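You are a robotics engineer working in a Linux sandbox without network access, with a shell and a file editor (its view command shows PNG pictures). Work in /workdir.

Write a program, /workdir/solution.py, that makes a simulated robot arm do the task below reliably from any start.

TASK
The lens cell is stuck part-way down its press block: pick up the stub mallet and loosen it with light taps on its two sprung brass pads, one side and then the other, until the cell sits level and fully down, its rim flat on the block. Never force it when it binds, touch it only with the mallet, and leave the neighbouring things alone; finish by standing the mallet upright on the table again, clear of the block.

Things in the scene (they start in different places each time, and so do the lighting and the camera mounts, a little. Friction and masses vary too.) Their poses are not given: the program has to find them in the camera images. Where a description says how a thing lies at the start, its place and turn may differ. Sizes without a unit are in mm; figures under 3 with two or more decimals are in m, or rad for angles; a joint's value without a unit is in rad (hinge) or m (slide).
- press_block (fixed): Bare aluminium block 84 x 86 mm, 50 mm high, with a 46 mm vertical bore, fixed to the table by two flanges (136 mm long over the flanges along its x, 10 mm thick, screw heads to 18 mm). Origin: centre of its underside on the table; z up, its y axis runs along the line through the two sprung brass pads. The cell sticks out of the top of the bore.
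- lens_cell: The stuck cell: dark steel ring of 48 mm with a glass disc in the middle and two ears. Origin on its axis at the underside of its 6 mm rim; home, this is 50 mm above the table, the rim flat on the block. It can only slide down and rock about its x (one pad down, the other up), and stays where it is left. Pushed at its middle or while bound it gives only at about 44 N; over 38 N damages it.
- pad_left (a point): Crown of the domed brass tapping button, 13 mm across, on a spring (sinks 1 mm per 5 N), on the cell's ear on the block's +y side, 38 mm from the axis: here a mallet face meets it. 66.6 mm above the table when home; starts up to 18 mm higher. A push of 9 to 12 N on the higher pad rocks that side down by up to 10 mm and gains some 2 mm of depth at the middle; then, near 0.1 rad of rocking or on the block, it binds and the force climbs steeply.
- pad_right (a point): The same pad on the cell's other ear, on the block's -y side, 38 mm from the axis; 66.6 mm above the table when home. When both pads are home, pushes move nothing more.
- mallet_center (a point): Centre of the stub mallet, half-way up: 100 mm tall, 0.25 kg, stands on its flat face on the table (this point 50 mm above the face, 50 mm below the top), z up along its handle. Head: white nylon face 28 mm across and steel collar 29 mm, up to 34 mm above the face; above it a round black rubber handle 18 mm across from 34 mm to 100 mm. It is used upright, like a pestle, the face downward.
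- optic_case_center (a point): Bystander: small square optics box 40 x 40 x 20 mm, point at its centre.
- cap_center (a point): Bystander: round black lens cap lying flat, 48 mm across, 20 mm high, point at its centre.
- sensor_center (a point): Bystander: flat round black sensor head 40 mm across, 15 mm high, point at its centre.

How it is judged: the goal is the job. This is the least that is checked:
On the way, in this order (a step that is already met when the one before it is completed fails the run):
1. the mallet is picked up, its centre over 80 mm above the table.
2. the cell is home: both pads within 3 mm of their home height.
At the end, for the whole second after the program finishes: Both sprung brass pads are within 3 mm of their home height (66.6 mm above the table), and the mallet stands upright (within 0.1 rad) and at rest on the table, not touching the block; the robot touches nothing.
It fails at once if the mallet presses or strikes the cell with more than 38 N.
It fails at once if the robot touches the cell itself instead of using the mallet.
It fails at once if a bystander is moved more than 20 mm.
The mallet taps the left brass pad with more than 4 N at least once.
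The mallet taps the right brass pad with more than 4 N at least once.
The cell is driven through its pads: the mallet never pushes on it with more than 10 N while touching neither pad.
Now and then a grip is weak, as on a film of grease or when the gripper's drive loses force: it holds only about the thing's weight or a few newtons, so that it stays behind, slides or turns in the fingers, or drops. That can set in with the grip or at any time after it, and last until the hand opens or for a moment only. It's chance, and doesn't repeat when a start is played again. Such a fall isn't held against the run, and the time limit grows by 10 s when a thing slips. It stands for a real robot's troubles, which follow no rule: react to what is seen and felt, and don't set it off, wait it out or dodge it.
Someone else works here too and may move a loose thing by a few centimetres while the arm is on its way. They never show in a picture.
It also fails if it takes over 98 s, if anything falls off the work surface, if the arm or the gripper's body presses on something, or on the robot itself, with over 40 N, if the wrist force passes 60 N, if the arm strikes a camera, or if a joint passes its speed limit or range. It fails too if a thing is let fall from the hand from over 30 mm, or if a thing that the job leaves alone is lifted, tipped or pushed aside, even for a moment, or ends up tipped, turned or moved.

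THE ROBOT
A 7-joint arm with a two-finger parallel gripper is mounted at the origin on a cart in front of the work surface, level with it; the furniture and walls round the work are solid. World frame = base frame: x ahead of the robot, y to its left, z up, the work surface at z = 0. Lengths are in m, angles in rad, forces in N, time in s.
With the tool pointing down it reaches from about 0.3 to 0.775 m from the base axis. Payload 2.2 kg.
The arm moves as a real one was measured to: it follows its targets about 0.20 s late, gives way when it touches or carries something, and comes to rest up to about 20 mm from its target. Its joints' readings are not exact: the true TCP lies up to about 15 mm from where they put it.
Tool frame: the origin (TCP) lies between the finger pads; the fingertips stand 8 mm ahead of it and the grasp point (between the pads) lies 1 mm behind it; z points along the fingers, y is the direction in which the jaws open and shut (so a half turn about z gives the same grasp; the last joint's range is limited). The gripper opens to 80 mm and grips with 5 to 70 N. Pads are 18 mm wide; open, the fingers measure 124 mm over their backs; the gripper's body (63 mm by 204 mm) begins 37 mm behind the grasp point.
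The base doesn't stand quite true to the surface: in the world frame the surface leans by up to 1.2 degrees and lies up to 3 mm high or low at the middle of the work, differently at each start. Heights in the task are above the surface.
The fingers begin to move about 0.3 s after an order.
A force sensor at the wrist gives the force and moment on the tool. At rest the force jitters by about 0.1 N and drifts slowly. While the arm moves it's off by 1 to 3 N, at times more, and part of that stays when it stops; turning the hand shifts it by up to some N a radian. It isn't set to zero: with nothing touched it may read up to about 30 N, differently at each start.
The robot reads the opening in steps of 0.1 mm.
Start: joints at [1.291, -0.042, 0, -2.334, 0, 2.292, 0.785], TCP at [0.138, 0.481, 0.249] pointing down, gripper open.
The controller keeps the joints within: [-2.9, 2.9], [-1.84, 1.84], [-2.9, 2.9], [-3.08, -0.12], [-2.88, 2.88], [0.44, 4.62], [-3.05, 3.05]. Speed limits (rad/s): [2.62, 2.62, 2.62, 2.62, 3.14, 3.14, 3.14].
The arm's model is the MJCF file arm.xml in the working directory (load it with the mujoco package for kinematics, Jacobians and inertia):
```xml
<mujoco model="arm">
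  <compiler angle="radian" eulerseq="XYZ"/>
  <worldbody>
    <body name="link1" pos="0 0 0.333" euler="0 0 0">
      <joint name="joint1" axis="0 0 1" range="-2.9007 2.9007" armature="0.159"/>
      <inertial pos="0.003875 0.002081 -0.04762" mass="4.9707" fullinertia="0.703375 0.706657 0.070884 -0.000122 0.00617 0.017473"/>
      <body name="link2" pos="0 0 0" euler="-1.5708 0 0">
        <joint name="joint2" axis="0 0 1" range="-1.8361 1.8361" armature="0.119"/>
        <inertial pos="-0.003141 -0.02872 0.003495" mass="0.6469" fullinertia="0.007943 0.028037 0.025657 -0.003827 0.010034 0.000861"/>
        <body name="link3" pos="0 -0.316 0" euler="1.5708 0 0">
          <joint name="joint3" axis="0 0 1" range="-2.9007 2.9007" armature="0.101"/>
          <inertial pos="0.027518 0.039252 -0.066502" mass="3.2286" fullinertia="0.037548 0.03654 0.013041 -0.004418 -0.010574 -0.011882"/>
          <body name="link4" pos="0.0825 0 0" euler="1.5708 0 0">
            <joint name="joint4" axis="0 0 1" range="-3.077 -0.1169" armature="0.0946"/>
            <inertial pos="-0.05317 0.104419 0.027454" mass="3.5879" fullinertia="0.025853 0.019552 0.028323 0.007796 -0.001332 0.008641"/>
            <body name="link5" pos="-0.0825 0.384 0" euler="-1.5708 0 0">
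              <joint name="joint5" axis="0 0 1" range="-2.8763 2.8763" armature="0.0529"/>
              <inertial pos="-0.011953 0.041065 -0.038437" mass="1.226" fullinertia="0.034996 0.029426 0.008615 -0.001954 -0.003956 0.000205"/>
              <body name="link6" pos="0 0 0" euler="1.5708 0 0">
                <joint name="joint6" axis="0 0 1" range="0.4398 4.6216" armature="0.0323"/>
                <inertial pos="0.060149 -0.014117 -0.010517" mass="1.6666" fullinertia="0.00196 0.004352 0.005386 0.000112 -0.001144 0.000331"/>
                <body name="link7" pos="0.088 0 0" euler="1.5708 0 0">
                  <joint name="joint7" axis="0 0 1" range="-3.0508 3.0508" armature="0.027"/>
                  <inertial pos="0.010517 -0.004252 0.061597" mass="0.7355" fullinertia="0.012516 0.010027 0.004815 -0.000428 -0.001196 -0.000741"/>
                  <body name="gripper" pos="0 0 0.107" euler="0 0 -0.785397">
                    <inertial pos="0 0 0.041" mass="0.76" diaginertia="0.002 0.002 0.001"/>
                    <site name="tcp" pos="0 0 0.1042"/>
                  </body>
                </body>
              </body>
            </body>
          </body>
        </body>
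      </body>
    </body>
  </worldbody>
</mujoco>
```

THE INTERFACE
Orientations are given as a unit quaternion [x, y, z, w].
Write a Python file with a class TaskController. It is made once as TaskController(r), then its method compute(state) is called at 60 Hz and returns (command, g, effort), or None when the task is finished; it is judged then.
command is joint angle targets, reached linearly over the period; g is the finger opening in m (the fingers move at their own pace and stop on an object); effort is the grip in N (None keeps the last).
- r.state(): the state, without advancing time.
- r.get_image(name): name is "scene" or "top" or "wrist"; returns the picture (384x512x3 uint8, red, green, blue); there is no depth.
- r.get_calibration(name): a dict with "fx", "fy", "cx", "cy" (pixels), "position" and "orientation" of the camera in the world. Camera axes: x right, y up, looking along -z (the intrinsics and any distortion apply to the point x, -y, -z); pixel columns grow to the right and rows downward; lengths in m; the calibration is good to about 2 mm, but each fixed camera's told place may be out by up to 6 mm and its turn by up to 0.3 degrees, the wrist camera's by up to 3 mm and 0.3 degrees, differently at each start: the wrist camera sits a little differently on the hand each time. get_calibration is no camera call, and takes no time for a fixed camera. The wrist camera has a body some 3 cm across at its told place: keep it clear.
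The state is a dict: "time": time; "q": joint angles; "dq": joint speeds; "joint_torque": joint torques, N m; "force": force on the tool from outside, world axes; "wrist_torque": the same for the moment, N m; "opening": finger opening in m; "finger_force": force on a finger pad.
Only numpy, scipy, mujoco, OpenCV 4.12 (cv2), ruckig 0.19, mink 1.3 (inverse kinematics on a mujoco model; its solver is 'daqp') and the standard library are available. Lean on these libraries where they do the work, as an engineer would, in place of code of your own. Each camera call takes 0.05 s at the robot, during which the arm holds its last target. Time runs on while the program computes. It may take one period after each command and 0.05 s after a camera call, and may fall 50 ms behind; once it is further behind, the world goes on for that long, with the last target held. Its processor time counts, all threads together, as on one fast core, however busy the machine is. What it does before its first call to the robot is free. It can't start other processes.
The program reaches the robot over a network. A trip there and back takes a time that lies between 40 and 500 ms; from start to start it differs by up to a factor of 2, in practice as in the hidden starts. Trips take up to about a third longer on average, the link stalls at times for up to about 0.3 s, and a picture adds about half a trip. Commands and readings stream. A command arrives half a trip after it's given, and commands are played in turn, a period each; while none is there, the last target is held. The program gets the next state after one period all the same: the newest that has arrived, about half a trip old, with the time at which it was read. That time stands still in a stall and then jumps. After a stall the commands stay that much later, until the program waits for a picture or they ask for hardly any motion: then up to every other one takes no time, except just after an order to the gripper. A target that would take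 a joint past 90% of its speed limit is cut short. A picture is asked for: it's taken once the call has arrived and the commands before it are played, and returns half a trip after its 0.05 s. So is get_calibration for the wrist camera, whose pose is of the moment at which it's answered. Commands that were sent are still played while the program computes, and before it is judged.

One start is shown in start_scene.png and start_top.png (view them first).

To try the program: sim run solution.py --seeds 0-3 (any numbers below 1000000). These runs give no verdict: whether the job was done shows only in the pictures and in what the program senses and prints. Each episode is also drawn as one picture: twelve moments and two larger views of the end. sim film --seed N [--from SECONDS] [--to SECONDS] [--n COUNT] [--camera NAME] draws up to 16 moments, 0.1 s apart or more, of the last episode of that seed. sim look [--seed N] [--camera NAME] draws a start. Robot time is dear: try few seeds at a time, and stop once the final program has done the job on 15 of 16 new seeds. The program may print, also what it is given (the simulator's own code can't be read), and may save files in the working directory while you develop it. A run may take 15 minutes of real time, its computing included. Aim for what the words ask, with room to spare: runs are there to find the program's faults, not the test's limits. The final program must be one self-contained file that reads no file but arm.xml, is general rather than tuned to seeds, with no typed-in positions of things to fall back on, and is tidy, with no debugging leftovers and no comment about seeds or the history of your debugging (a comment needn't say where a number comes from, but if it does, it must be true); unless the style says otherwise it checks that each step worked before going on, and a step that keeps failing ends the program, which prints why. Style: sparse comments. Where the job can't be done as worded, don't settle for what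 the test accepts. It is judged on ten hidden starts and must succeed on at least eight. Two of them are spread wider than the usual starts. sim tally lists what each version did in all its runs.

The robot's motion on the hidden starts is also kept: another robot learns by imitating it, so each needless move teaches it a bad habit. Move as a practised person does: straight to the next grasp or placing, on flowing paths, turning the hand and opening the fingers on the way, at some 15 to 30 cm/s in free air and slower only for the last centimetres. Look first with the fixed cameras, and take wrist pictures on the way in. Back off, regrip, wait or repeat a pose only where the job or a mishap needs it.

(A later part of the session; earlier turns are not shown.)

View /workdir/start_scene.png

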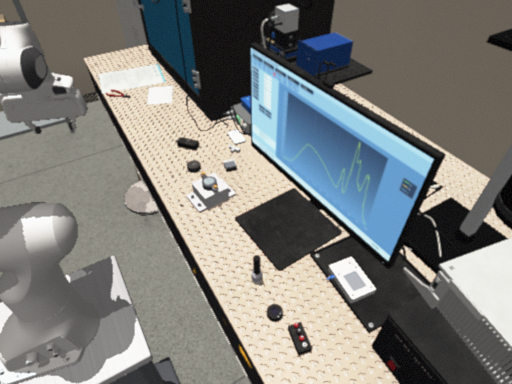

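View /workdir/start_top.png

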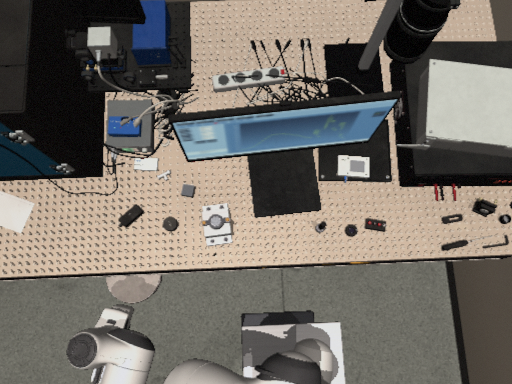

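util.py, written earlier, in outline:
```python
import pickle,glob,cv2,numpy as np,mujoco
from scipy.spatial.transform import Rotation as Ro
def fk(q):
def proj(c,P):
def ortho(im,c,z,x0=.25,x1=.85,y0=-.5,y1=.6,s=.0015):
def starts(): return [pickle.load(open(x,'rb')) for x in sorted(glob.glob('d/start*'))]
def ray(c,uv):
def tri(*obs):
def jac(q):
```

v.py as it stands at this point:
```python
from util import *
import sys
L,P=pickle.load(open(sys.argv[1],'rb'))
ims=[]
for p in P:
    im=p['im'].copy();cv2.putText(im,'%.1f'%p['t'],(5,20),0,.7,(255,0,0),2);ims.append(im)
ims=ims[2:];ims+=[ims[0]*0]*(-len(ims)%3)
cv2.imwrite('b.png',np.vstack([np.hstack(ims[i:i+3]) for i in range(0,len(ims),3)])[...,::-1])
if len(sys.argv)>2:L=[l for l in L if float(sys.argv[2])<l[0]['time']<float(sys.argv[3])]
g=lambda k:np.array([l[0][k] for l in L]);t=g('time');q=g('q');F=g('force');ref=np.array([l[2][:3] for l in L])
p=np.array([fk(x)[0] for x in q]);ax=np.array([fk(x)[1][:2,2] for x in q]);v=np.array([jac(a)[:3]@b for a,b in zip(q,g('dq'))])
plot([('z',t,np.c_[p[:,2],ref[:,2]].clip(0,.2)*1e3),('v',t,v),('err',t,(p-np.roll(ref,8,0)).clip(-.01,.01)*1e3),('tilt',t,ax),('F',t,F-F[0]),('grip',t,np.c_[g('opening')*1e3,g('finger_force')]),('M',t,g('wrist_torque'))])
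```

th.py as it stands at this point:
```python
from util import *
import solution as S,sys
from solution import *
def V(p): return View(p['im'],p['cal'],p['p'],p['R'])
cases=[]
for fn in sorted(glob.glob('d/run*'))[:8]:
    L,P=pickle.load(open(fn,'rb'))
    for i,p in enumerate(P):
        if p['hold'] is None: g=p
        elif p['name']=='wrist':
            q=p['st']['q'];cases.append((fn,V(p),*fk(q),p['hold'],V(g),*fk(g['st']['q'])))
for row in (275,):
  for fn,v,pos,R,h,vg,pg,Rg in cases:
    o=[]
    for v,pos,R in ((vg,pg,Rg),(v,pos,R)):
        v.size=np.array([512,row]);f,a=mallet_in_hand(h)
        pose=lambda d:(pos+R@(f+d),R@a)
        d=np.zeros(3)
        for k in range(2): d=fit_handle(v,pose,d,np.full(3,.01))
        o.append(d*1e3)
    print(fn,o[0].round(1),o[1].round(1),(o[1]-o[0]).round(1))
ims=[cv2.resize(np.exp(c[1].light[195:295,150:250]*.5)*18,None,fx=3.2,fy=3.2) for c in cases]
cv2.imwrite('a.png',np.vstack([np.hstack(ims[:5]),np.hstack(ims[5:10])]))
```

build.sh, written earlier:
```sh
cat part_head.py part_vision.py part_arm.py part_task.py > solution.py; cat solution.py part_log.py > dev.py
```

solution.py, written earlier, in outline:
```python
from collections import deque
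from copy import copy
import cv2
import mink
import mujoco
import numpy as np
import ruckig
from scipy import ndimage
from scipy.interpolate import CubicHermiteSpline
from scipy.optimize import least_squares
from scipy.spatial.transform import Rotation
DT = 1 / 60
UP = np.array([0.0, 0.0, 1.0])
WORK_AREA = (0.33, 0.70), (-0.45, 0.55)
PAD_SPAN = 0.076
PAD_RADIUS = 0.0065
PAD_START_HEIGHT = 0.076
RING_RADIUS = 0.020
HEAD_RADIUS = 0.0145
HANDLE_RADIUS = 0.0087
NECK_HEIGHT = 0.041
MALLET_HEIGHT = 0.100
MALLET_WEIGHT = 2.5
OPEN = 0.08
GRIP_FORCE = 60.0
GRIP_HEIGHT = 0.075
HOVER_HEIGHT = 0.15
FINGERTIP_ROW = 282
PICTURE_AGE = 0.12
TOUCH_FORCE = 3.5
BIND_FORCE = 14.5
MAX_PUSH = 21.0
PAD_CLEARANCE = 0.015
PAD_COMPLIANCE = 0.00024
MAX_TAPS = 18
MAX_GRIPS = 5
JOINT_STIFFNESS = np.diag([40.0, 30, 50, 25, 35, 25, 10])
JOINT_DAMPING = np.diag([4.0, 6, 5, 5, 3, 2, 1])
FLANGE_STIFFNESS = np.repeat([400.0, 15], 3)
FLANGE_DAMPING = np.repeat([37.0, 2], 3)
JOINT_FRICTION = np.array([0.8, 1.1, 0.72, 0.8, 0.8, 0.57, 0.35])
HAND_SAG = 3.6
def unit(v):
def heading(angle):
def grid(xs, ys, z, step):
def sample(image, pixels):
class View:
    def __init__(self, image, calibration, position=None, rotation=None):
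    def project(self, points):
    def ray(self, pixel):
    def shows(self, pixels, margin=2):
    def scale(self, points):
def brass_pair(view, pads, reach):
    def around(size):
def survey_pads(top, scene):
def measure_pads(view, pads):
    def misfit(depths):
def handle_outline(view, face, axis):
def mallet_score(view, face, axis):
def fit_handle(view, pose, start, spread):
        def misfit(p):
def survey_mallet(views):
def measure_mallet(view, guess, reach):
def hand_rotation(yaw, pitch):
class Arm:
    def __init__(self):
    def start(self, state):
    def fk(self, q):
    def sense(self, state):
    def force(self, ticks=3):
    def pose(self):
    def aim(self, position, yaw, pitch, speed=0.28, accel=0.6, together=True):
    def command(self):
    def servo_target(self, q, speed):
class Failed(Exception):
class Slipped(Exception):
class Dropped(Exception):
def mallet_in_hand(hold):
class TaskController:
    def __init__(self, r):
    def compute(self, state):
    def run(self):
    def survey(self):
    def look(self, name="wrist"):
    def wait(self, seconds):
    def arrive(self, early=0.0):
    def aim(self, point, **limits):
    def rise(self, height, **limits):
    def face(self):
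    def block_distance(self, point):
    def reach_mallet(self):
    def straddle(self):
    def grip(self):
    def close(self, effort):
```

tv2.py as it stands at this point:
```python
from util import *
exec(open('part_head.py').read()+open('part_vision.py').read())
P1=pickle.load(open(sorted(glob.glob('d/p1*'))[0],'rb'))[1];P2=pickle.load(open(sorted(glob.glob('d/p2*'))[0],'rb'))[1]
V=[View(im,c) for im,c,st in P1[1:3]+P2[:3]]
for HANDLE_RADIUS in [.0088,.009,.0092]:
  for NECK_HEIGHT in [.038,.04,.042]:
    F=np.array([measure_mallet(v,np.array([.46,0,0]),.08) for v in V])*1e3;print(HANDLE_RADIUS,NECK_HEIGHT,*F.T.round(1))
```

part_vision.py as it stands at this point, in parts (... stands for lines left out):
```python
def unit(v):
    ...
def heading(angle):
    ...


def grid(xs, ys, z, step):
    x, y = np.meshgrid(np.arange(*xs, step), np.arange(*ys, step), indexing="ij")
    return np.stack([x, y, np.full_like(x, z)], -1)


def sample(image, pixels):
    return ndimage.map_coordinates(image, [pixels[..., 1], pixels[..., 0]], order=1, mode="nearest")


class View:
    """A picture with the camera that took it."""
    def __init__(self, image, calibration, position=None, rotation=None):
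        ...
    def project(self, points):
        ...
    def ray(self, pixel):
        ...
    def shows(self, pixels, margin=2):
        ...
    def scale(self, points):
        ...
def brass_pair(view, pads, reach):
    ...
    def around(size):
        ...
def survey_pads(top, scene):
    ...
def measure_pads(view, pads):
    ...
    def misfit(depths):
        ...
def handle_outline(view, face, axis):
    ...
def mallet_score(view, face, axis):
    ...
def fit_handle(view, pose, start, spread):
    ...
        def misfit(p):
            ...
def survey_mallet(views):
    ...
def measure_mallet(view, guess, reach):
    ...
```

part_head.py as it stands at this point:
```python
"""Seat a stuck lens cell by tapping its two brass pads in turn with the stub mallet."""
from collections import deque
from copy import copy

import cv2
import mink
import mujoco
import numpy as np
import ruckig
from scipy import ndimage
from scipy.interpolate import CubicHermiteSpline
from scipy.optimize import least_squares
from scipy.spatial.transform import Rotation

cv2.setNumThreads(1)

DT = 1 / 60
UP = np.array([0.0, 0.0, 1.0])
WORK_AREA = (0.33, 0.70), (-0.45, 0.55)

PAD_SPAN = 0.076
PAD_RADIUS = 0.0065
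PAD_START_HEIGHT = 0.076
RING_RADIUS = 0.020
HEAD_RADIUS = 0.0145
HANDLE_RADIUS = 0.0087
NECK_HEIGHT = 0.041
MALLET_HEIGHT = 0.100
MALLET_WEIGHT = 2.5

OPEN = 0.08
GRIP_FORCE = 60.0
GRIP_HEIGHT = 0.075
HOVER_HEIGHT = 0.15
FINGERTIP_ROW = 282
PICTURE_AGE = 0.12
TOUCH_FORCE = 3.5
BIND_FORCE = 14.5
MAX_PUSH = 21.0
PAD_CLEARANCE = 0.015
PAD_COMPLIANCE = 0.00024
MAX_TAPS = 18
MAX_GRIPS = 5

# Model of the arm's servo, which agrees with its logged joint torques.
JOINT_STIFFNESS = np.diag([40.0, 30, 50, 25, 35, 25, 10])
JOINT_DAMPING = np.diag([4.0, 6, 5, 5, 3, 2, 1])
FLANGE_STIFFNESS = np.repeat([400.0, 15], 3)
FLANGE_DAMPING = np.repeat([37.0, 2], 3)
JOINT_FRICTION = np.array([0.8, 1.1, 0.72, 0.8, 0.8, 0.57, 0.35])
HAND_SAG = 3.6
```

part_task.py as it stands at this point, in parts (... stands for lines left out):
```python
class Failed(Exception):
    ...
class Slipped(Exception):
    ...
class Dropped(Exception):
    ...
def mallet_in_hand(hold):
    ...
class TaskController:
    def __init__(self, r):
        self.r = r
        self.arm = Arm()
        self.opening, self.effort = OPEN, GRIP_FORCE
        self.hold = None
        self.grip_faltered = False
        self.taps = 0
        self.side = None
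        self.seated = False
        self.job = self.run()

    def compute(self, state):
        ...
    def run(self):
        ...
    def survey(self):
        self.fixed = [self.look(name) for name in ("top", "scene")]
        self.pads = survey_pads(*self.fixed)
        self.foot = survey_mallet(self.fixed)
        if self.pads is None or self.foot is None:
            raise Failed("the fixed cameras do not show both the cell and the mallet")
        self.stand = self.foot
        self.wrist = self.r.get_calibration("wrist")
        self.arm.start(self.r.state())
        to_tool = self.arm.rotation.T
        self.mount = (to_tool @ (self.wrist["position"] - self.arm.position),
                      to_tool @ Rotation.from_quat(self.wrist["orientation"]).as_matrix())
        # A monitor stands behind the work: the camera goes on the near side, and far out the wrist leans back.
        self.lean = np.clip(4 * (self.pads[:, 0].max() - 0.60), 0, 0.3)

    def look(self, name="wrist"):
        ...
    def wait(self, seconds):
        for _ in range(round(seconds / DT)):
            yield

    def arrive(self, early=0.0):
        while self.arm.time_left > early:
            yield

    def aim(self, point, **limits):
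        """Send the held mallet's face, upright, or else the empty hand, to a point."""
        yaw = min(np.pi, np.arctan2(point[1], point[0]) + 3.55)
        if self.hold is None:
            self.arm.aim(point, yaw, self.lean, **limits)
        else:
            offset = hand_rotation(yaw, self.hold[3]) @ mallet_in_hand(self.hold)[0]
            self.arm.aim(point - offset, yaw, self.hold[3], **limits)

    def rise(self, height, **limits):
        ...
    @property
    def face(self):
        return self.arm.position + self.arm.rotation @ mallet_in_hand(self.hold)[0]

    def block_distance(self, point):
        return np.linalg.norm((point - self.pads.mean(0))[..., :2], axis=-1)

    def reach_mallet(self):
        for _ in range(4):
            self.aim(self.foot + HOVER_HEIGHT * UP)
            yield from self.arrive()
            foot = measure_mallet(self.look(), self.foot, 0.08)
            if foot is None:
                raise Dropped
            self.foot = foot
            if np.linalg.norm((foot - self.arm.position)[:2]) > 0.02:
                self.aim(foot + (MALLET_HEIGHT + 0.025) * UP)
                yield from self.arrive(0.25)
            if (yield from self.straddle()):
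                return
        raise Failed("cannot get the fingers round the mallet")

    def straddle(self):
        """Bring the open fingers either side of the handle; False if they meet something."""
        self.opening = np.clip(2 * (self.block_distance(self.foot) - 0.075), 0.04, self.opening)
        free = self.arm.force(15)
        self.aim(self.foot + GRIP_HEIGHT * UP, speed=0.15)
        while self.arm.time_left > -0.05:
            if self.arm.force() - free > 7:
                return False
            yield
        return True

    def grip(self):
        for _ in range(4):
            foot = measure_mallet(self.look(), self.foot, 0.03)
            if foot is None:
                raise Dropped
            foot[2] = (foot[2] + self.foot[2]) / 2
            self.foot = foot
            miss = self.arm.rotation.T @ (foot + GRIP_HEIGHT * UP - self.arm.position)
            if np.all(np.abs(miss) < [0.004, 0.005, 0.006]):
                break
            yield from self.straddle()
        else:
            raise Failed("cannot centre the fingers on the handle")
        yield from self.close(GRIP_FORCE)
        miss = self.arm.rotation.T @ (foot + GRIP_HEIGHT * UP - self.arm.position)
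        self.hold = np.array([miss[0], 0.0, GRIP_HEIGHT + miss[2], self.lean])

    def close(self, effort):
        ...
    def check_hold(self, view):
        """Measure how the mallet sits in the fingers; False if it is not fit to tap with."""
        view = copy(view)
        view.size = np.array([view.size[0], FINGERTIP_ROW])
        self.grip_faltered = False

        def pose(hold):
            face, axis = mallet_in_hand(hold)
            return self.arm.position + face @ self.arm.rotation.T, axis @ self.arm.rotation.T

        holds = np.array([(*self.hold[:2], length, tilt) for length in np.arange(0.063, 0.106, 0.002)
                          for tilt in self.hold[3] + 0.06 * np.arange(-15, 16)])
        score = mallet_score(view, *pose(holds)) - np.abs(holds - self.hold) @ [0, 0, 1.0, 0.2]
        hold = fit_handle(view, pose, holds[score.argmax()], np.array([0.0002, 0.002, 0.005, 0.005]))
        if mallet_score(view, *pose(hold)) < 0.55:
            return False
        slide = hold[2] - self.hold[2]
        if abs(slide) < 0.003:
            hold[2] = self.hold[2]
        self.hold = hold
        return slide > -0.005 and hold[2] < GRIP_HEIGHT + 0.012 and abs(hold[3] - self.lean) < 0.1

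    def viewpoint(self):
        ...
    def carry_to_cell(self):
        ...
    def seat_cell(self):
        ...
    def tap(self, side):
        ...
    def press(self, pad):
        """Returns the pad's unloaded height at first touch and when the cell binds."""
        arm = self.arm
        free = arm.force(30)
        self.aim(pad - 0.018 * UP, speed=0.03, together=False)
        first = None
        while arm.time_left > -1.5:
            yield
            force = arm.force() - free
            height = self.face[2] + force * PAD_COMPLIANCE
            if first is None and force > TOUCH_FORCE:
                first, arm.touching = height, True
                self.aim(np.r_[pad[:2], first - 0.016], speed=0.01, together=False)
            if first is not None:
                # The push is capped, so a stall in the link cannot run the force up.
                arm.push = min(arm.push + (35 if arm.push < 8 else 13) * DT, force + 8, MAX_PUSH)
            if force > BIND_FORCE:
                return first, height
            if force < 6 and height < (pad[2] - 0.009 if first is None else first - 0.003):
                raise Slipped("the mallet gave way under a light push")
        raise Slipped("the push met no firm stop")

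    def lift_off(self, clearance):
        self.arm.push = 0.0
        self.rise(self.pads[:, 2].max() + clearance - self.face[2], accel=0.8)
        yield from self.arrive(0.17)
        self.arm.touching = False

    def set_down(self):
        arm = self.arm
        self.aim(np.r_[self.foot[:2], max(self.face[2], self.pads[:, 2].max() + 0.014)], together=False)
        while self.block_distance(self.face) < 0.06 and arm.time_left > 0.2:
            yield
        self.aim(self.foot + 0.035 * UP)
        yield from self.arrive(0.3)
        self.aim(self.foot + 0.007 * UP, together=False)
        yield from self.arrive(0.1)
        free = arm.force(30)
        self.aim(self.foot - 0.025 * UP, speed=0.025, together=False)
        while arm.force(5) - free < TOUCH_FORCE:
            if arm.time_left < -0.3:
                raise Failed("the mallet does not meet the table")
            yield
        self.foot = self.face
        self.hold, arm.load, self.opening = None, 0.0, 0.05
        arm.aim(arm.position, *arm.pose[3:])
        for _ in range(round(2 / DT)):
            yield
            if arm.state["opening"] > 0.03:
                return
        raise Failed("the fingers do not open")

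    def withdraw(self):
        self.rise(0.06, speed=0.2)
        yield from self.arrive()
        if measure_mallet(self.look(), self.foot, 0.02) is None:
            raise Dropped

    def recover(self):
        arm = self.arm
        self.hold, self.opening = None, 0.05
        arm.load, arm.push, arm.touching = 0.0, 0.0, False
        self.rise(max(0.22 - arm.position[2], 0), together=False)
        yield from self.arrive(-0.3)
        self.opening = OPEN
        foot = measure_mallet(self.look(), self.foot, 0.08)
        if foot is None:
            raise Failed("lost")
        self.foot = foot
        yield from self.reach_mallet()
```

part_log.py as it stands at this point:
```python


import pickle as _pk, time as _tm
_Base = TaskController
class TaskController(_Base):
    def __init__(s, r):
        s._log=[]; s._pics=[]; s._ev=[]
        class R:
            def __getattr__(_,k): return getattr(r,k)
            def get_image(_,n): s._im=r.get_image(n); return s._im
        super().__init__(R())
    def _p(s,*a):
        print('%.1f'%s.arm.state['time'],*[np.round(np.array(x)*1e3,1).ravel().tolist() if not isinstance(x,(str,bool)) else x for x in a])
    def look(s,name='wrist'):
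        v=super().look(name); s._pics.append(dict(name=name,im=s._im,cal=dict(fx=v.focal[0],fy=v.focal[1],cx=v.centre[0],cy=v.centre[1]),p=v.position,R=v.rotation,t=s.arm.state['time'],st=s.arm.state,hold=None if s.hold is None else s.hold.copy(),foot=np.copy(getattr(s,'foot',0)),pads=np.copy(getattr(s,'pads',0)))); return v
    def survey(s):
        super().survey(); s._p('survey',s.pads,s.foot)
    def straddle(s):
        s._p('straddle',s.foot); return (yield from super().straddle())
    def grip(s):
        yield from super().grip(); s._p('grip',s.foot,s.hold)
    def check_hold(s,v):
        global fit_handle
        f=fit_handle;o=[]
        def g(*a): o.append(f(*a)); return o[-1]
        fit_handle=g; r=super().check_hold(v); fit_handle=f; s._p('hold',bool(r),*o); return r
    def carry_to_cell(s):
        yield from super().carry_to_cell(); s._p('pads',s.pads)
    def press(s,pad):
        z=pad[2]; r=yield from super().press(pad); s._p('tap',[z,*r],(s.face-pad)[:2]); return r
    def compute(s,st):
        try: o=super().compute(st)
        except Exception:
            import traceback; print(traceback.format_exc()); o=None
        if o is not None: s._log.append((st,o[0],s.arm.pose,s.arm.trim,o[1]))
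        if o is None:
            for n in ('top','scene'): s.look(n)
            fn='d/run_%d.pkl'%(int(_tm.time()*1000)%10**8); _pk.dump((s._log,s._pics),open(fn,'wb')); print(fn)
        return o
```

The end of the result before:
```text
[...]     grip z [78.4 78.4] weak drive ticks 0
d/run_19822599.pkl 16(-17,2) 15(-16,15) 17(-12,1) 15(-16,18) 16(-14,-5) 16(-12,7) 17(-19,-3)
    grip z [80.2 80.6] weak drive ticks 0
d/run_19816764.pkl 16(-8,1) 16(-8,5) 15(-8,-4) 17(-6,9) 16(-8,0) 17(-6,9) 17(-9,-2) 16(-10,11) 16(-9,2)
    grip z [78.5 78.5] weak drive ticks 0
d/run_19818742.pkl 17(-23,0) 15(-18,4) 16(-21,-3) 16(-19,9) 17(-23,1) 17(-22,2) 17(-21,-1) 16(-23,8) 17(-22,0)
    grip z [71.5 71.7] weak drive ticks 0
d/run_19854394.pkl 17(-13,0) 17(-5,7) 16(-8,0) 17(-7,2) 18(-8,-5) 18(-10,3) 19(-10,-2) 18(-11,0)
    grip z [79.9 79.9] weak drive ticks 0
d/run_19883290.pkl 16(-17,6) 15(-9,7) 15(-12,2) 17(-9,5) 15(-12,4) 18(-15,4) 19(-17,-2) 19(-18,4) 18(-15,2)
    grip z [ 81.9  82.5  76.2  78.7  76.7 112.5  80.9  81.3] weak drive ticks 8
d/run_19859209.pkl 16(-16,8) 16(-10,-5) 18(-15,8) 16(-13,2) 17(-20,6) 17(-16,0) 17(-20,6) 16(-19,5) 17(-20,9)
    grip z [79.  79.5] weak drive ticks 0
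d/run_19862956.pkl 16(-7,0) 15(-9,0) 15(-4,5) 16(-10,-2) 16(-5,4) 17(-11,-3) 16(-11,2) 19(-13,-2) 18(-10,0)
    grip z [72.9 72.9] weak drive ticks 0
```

```bash
cd /workdir; cat > th2.py <<'E'
from util import *
from solution import *
def V(p): return View(p['im'],p['cal'],p['p'],p['R'])
cols=[]
for fn in ['d/run_19883290.pkl','d/run_19818742.pkl','d/run_19822599.pkl']:
    L,P=pickle.load(open(fn,'rb'))
    for i,p in enumerate(P):
        if p['hold'] is None: g=p
        elif p['name']=='wrist':
            o=[]
            for x in (g,p):
                b=cv2.resize(((x['im']/255)**.5*255).astype('u1'),None,fx=3,fy=3)
                v=V(x);f,a=mallet_in_hand(p['hold'])
                Rm=np.array([[-0.0005,0.9516,0.3072],[1,0.0003,0.0007],[0.0006,0.3072,-0.9516]]);R=x['R']@Rm.T;pos=x['p']-R@[0.0655,0.0231,-0.0851]
                for u in handle_outline(v,pos+R@f,R@a)[0]:cv2.circle(b,tuple((u*3+1.5).astype(int)),2,(255,0,0),-1)
                o.append(b[560:,400:760])
            cols.append(np.vstack(o))
cv2.imwrite('a.png',np.hstack(cols)[...,::-1])
E
python v.py d/run_19883290.pkl 4 26; cp a.png c.png; python th2.py
```

View /workdir/a.png

View /workdir/c.png

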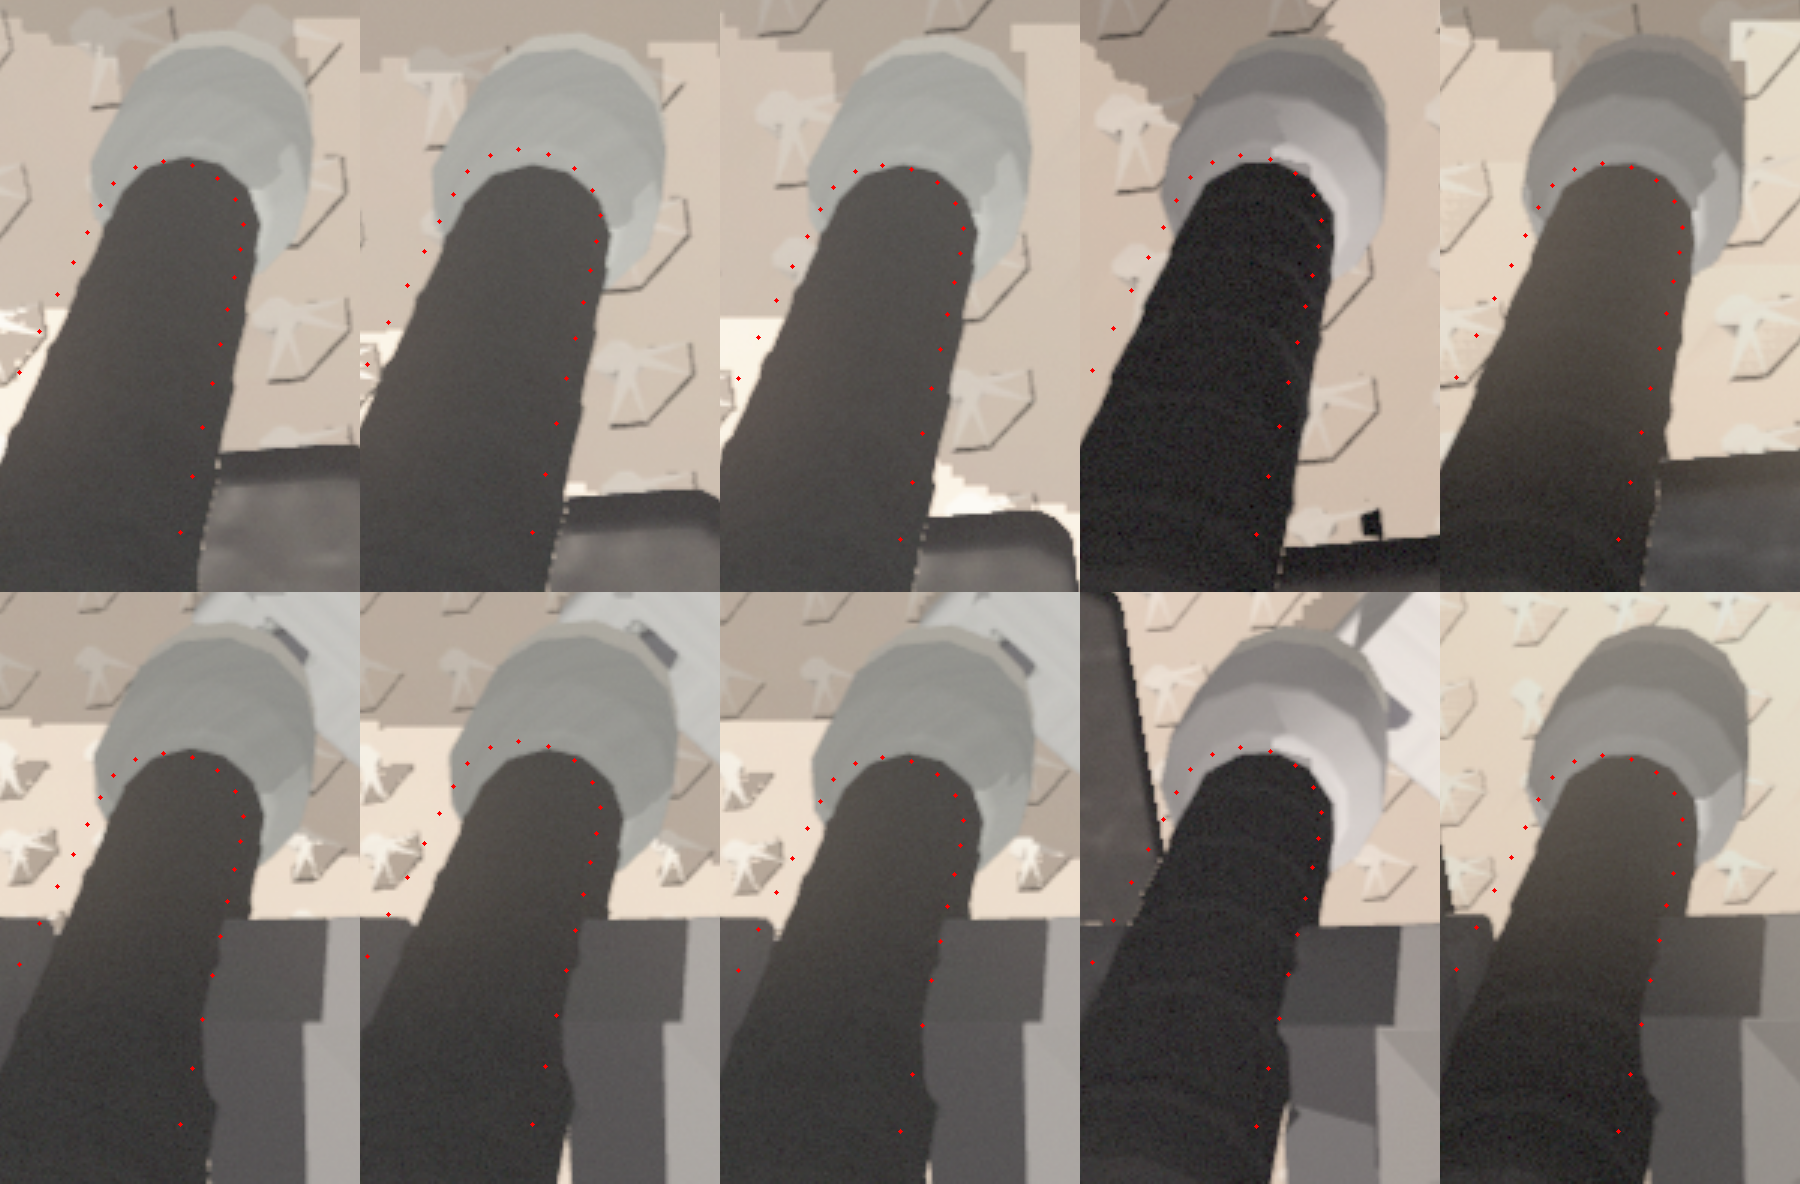

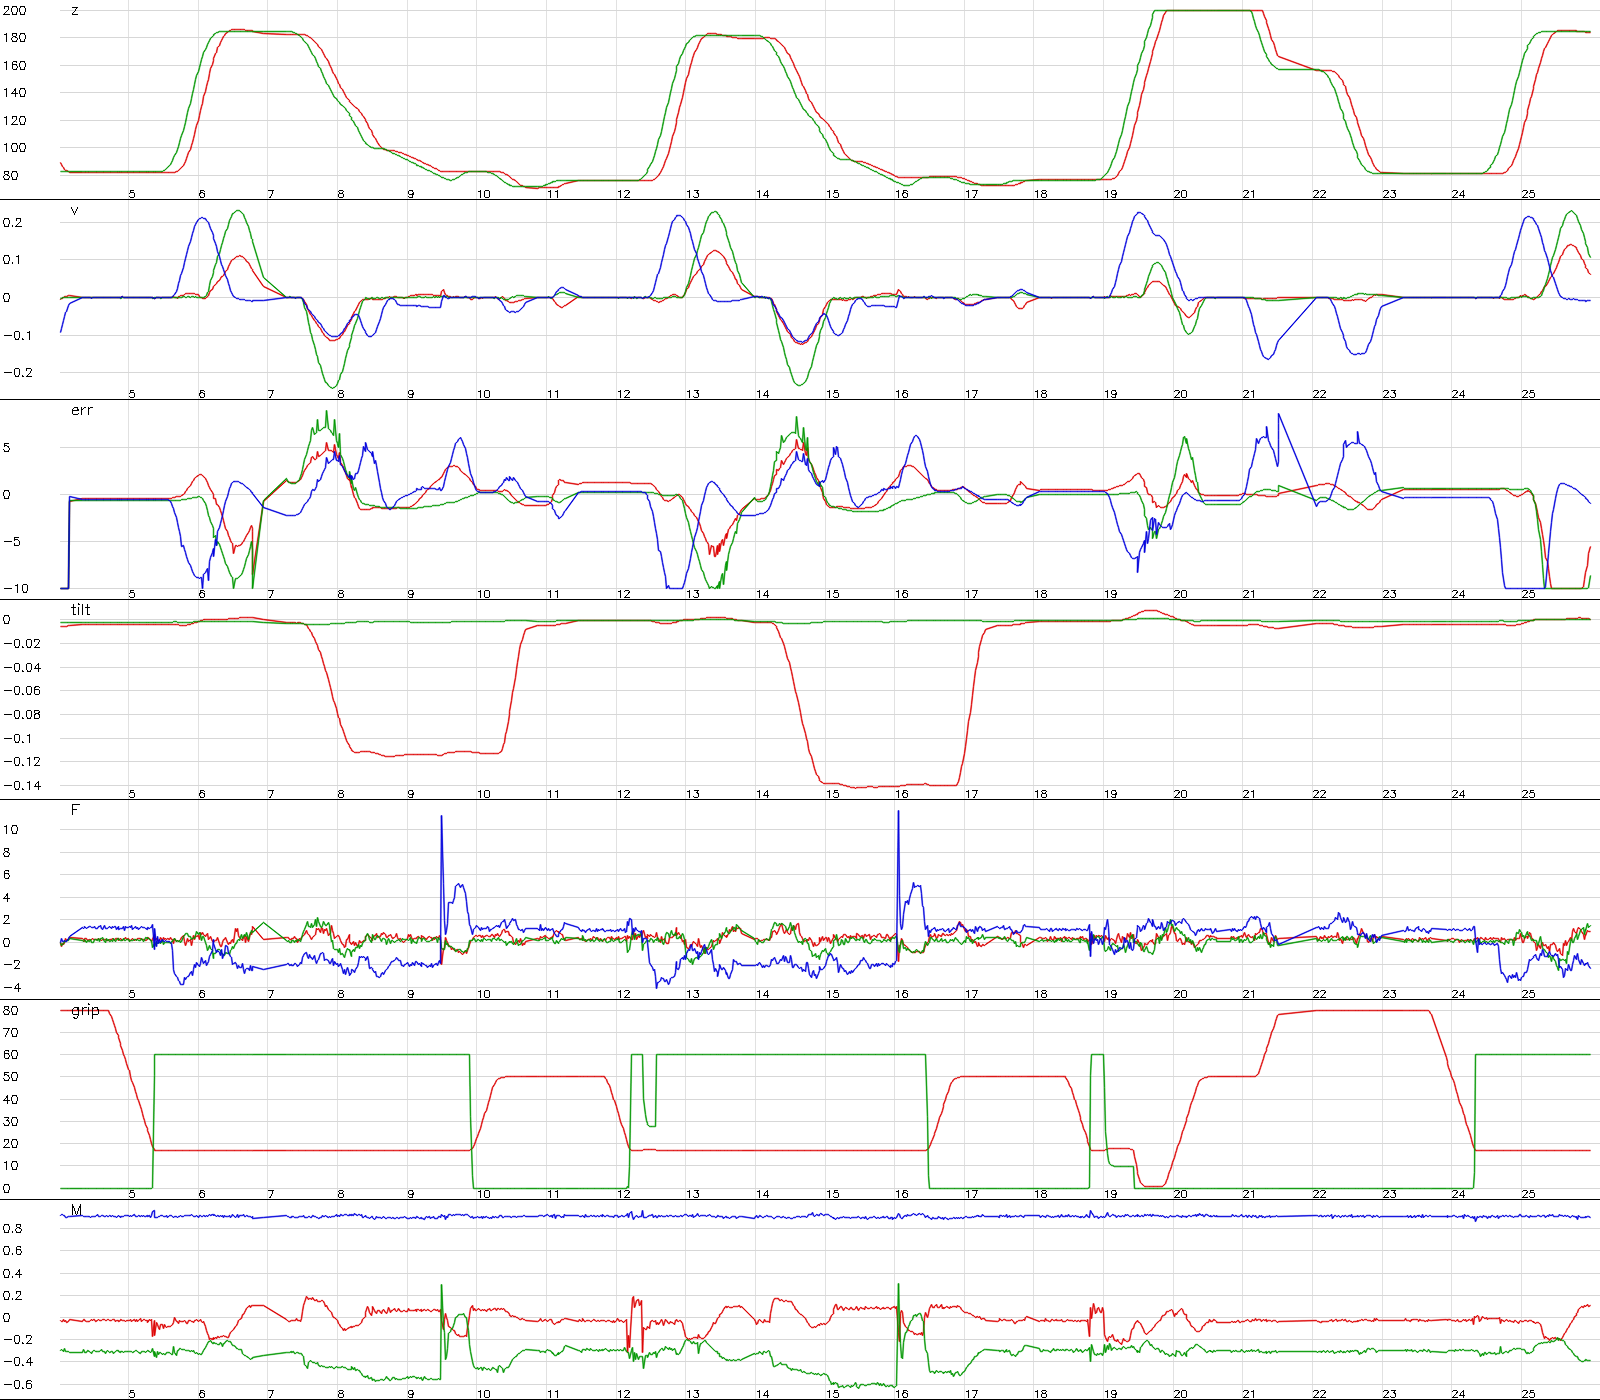

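```bash
cd /workdir; cat > ed.py <<'E'
def between(s,a,b,new):
    i=s.index(a);j=s.index(b,i) if b else len(s);return s[:i]+new+s[j:]
def rep(s,a,b):
    assert s.count(a)==1,(a,s.count(a));return s.replace(a,b)
E
cat >> part_vision.py <<'E'


def lying_pose(p):
    """Face and axis of a fallen mallet from (handle centre x, y, z, heading)."""
    axis = heading(p[..., 3])
    return p[..., :3] - (NECK_HEIGHT + MALLET_HEIGHT) / 2 * axis, axis


def head_score(view, face, axis):
    """Near 1 where a grey head stands out at that end of a fallen mallet."""
    across = np.array([-0.022, -0.008, 0.0, 0.008, 0.022])[:, None, None] * np.cross(axis, UP)
    pixels = view.project(face + np.linspace(0.005, 0.028, 6)[:, None] * axis + across)
    light, brass = sample(view.light, pixels), sample(view.brass, pixels)
    contrast = np.abs(light[[0, 4]] - light[[1, 3]]) / 0.5 + (brass[[0, 4]] - brass[2]) / 0.25
    handle = sample(view.light, view.project(face + [[0.07]] * axis))[0]
    return np.clip(contrast, 0, 1).mean() * (np.median(light[1:4]) > handle + 0.4)


def measure_fallen(view, centre, reach):
    """Face and axis of the mallet lying on a surface at the height of `centre`."""
    points = centre + grid((-reach, reach), (-reach, reach), LYING_HEIGHT, 0.003)
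    pixels = view.project(points)
    light = ndimage.uniform_filter(sample(view.light, pixels), 4)
    ridge = (ndimage.grey_closing(light, 11) - light) * view.shows(pixels) * in_work_area(points)
    points = points.reshape(-1, 3)[np.argsort(ridge, axis=None)[-400:]]
    turns = np.arange(20) * np.pi / 20
    poses = np.c_[np.repeat(points, len(turns), 0), np.tile(turns, len(points))]
    scores = mallet_score(view, *lying_pose(poses))
    best, found = 1.2, None
    for _ in range(3):
        guess = poses[scores.argmax()]
        scores[np.linalg.norm(poses[:, :2] - guess[:2], axis=1) < 0.025] = -1
        ends = guess, guess + [0, 0, 0, np.pi]
        guess = max(ends, key=lambda p: head_score(view, *lying_pose(p)))
        pose = lying_pose(fit_handle(view, lying_pose, guess, np.array([0.005, 0.005, 0.002, 0.2])))
        outline, head = mallet_score(view, *pose), head_score(view, *pose)
        if outline > 0.7 and outline + head > best:
            best, found = outline + head, pose
    return found
E
python - <<'E'
from ed import *
s=open('part_vision.py').read()
s=rep(s,"def sample(",'''def in_work_area(points):
    low, high = np.transpose(WORK_AREA)
    return np.all((points[..., :2] > low) & (points[..., :2] < high), -1)


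def sample(''')
open('part_vision.py','w').write(s)
s=open('part_head.py').read()
s=rep(s,"HEAD_RADIUS = 0.0145\n","")
s=rep(s,"MALLET_WEIGHT","LYING_HEIGHT = 0.013\nMALLET_WEIGHT")
s=rep(s,"HOVER_HEIGHT","PIVOT_FORCE = 6.0\nPIVOT_HEIGHT = 0.08\nHOVER_HEIGHT")
s=rep(s,"MAX_GRIPS = 5","MAX_GRIPS = 6")
open('part_head.py','w').write(s)
s=open('part_task.py').read()
s=between(s,"        holds = np.array","        if mallet_score(view, *pose(hold)) < 0.55",'''        def best_of(tilts):
            holds = np.array(list(product(self.hold[:1], 0.002 * np.arange(-2, 3), np.arange(0.063, 0.106, 0.003), tilts)))
            score = mallet_score(view, *pose(holds)) - np.abs(holds - self.hold) @ [0, 0, 1.0, 0.2]
            fitted = fit_handle(view, pose, holds[score.argmax()], np.array([1e-5, 0.002, 0.005, 1e-4]))
            return fitted, mallet_score(view, *pose(fitted))

        hold, score = best_of(self.hold[3:])
        if score < 0.72 or not 0.06 < hold[2] < self.hold[2] + 0.012:
            hold, score = best_of(self.hold[3] + 0.08 * np.arange(-9, 10))
''')
s=rep(s,"if mallet_score(view, *pose(hold)) < 0.55","if score < 0.55")
s=rep(s,"            foot[2] = (foot[2] + self.foot[2]) / 2\n","")
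s=rep(s,"        self.foot = self.face\n","        self.foot = np.r_[self.face[:2], self.stand[2]]\n")
i=s.index("    def set_down");j=s.index("        self.foot = np.r_[self.face")
s=s[:i]+s[i:j].replace("self.foot","self.stand")+s[j:]
s=rep(s,"        self.stand = self.foot\n","")
s=rep(s,"        self.hold = None\n        self.grip_f","        self.stand = None\n        self.hold = None\n        self.grip_f")
s=rep(s,"        yield from self.close(GRIP_FORCE)\n","        if self.stand is None:\n            self.stand = foot\n        yield from self.close(GRIP_FORCE)\n")
s=between(s,"    def reach_mallet","    def straddle",'''    def reach_mallet(self):
        self.aim(self.foot + HOVER_HEIGHT * UP)
        yield from self.arrive()
        foot = measure_mallet(self.look(), self.foot, 0.08)
        if foot is None:
            raise Dropped
        self.foot = foot
        yield from self.straddle()

''')
s=between(s,"    def straddle","    def grip",'''    def straddle(self):
        """Bring the open fingers either side of the upright handle."""
        self.opening = np.clip(2 * (self.block_distance(self.foot) - 0.075), 0.04, self.opening)
        offset = self.arm.position - self.foot
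        if np.linalg.norm(offset[:2]) > 0.02 and offset[2] > MALLET_HEIGHT:
            self.aim(self.foot + (MALLET_HEIGHT + 0.025) * UP)
            yield from self.arrive(0.25)
        self.aim(self.foot + GRIP_HEIGHT * UP, speed=0.15)
        if (yield from self.feel(7.0)):
            raise Dropped

''')
s=rep(s,"    def aim(self, point",'''    def feel(self, limit):
        """Finish the move unless something pushes back; True if it does."""
        free = self.arm.force(30)
        while self.arm.time_left > -0.05:
            if self.arm.force(5) - free > limit:
                return True
            yield
        return False

    def aim(self, point''')
s=between(s,"        free = arm.force(30)\n        self.aim(self.stand - 0.025","        self.foot = np.r_",'''        self.aim(self.stand - 0.04 * UP, speed=0.025, together=False)
        if not (yield from self.feel(TOUCH_FORCE)):
            raise Failed("the mallet does not meet the table")
''')
s=between(s,"    def recover",None,'''    def recover(self):
        """Find the mallet wherever it stayed or fell, and get the fingers round it standing."""
        arm = self.arm
        self.hold, self.opening = None, OPEN
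        arm.load, arm.push, arm.touching = 0.0, 0.0, False
        spot = np.r_[arm.position[:2], self.foot[2]]
        if np.linalg.norm(spot - self.foot) < 0.05:
            spot = self.foot
        for height in (0.18, 0.18, 0.26, 0.18):
            self.aim(spot + height * UP, together=False)
            yield from self.arrive(-0.2)
            found = self.find_mallet(spot)
            if found is None:
                continue
            face, axis = found
            spot = face if axis is UP else face + 0.05 * axis - LYING_HEIGHT * UP
            if np.linalg.norm((spot - arm.position)[:2]) > 0.03:
                continue
            if axis is UP:
                self.foot = face
            else:
                yield from self.raise_fallen(face, axis)
                yield from self.set_down()
            yield from self.straddle()
            return
        raise Failed("cannot find the mallet again")

    def find_mallet(self, spot):
        view = self.look()
        table = np.r_[spot[:2], 0.0]
        for base, reach in ((table, 0.15), (self.pads.mean(0) - 0.012 * UP, 0.05)):
            fallen = measure_fallen(view, base, reach)
            if fallen is not None:
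                return fallen
            foot = measure_mallet(view, base, reach)
            if foot is not None:
                return foot, UP
        views = [self.look(name) for name in ("top", "scene")]
        for view, at_start in zip(views, self.fixed):
            fallen = measure_fallen(view, table, 0.35)
            if fallen is not None and mallet_score(at_start, *fallen) < 0.5:
                return fallen
        foot = survey_mallet(views)
        return None if foot is None else (foot, UP)

    def raise_fallen(self, face, axis):
        """Pinch the end of the handle lightly and lift it, so that the head swings under it."""
        arm = self.arm
        pinch = face + PIVOT_HEIGHT * axis + 0.002 * UP
        bearing = np.arctan2(pinch[1], pinch[0])
        yaws = [yaw for yaw in np.arctan2(axis[1], axis[0]) + np.pi * np.arange(-1, 3)
                if -2.0 < yaw - bearing < 3.55 and self.has_room(pinch, yaw)]
        if not yaws:
            raise Failed("the fallen mallet lies where the hand has no room")
        yaw = min(yaws, key=lambda y: abs(y - arm.pose[3]))
        self.opening = 0.045
        arm.aim(pinch + 0.08 * UP, yaw, 0.0)
        yield from self.arrive(0.2)
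        arm.aim(pinch + 0.012 * UP, yaw, 0.0, speed=0.15, together=False)
        yield from self.arrive(0.1)
        arm.aim(pinch, yaw, 0.0, speed=0.03)
        if (yield from self.feel(TOUCH_FORCE)):
            self.rise(0.003)
        yield from self.close(PIVOT_FORCE)
        self.hold = np.array([0.0, 0.0, PIVOT_HEIGHT, 0.0])
        arm.load = MALLET_WEIGHT
        for angle in (0.6, 1.2, 1.75):
            arm.aim(face + PIVOT_HEIGHT * (np.cos(angle) * axis + np.sin(angle) * UP), yaw, 0.0, speed=0.1)
            yield from self.arrive(0.25)
        self.rise(max(self.pads[:, 2].max() + PAD_CLEARANCE - self.face[2], 0.02), speed=0.15)
        yield from self.arrive()
        self.effort = GRIP_FORCE
        yield from self.wait(0.5)
        self.check_hold(self.look())

    def has_room(self, pinch, yaw):
        body = [(x, y, 0) for x in (-0.032, 0.032) for y in np.linspace(-0.102, 0.102, 11)]
        outline = pinch + np.array(body + [(0.08, 0.023, 0)]) @ hand_rotation(yaw, 0.0).T
        return self.block_distance(outline).min() > 0.06 and outline[:, 0].max() < WORK_AREA[0][1] - 0.02
''')
open('part_task.py','w').write(s)
s=open('part_head.py').read()
s=rep(s,"from copy import copy\n","from copy import copy\nfrom itertools import product\n")
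open('part_head.py','w').write(s)
s=open('part_log.py').read()
s=rep(s,"s._p('hold',bool(r),*o)","s._p('hold',bool(r),*o)")
s=rep(s,"    def compute(",'''    def find_mallet(s,spot):
        r=super().find_mallet(spot); s._p('find',spot,*(r or ['none'])); return r
    def compute(''')
open('part_log.py','w').write(s)
E
sh build.sh; cat > th.py <<'E'
from util import *
import solution as S,sys,time
from solution import *
def V(p): return View(p['im'],p['cal'],p['p'],p['R'])
Rm=np.array([[-0.0005,0.9516,0.3072],[1,0.0003,0.0007],[0.0006,0.3072,-0.9516]])
def tool(x):
    R=x['R']@Rm.T;return x['p']-R@[0.0655,0.0231,-0.0851],R
c=TaskController(None);ms=S.mallet_score;sc=[]
def spy(*a):
    r=ms(*a)
    if np.ndim(r)==0: sc.append(round(float(r),2))
    return r
S.mallet_score=spy;fh=S.fit_handle;o=[]
def spy2(*a): o.append(fh(*a).copy());return o[-1].copy()
S.fit_handle=spy2
for fn in sorted(glob.glob('d/run*')):
    L,P=pickle.load(open(fn,'rb'))
    for i,p in enumerate(P):
        if p['hold'] is None: g=p
        elif p['name']=='wrist':
            f=measure_mallet(V(g),g['foot'],.03)
            if f is None: continue
            pos,R=tool(g);miss=R.T@(f+.075*UP-pos)
            c.lean=p['hold'][3];c.hold=h=np.array([miss[0],0,.075+miss[2],c.lean]);c.arm.position,c.arm.rotation=tool(p);del sc[:-1];t0=time.time()
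            r=c.check_hold(V(p));print(fn,r,((o[-1]-h)*1e3).round(1),sc,round(time.time()-t0,2))
    dq=np.array([l[0]['dq'] for l in L])
    if np.abs(dq).max()>2: i=np.abs(dq).max(1).argmax();print(L[i][0]['time'],dq[i-3:i+3],L[i][0]['q'])
E
python th.py
```

```text
d/run_19105623.pkl True [-0.  -0.6  0.3 -0. ] [0.89, 0.74] 0.02
d/run_19109320.pkl True [-0.   2.3 -0.3 -0. ] [0.89, 0.73] 0.01
d/run_19397690.pkl True [-0.   1.7  6.1 -0. ] [0.87, 0.75] 0.02
d/run_19398096.pkl True [-0.   1.7 -4.3 -0. ] [0.87, 0.75] 0.02
d/run_19399065.pkl True [-0.   1.8  0.  -0. ] [0.85, 0.74] 0.02
d/run_19426157.pkl True [-0.   1.9  0.6 -0. ] [0.89, 0.72] 0.02
d/run_19426157.pkl False [ -0.    2.4 -11.5  -0. ] [0.89, 0.64, 0.64] 0.05
d/run_19426157.pkl True [-0.   1.   1.3 -0. ] [0.89, 0.74] 0.02
d/run_19432448.pkl True [0.  1.6 0.1 0. ] [0.86, 0.75] 0.01
d/run_19440796.pkl True [-0.   1.5 -0.1 -0. ] [0.87, 0.74] 0.02
d/run_19816764.pkl True [ 0.  -0.7  0.3  0. ] [0.89, 0.74] 0.02
d/run_19818742.pkl True [-0.   1.9  0.2 -0. ] [0.87, 0.74] 0.01
d/run_19822599.pkl True [-0.   2.1  0.  -0. ] [0.87, 0.74] 0.01
d/run_19823135.pkl True [-0.  -0.3  0.  -0. ] [0.88, 0.74] 0.02
d/run_19854394.pkl True [-0.   0.8  0.5 -0. ] [0.86, 0.72] 0.02
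2.8917 [[-1.9428  0.6625  1.2687  0.0001  1.2675  0.5858 -2.0731]
 [-2.0294  0.6682  1.4738 -0.0005  1.3904  0.5849 -2.1203]
 [-2.0932  0.6623  1.6528  0.0001  1.4925  0.5725 -2.1576]
 [-2.115   0.6562  1.7315 -0.0002  1.5369  0.5623 -2.1639]
 [-2.1531  0.6199  1.9006 -0.0007  1.6505  0.5177 -2.1613]
 [-2.1581  0.587   1.9699 -0.0008  1.7019  0.4795 -2.1495]] [ 0.4598 -0.5361 -0.4767 -2.9966 -0.3819  2.457  -1.32  ]
d/run_19859209.pkl True [-0.   1.6  0.2 -0. ] [0.89, 0.74] 0.02
d/run_19862956.pkl True [-0.  -0.1 -0.1 -0. ] [0.89, 0.74] 0.01
d/run_19883290.pkl True [ 0.   2.3 -0.1  0. ] [0.87, 0.75] 0.02
d/run_19883290.pkl True [-0.   2.9  2.  -0. ] [0.87, 0.74] 0.02
d/run_19883290.pkl True [0.  2.2 0.6 0. ] [0.87, 0.74] 0.01
```

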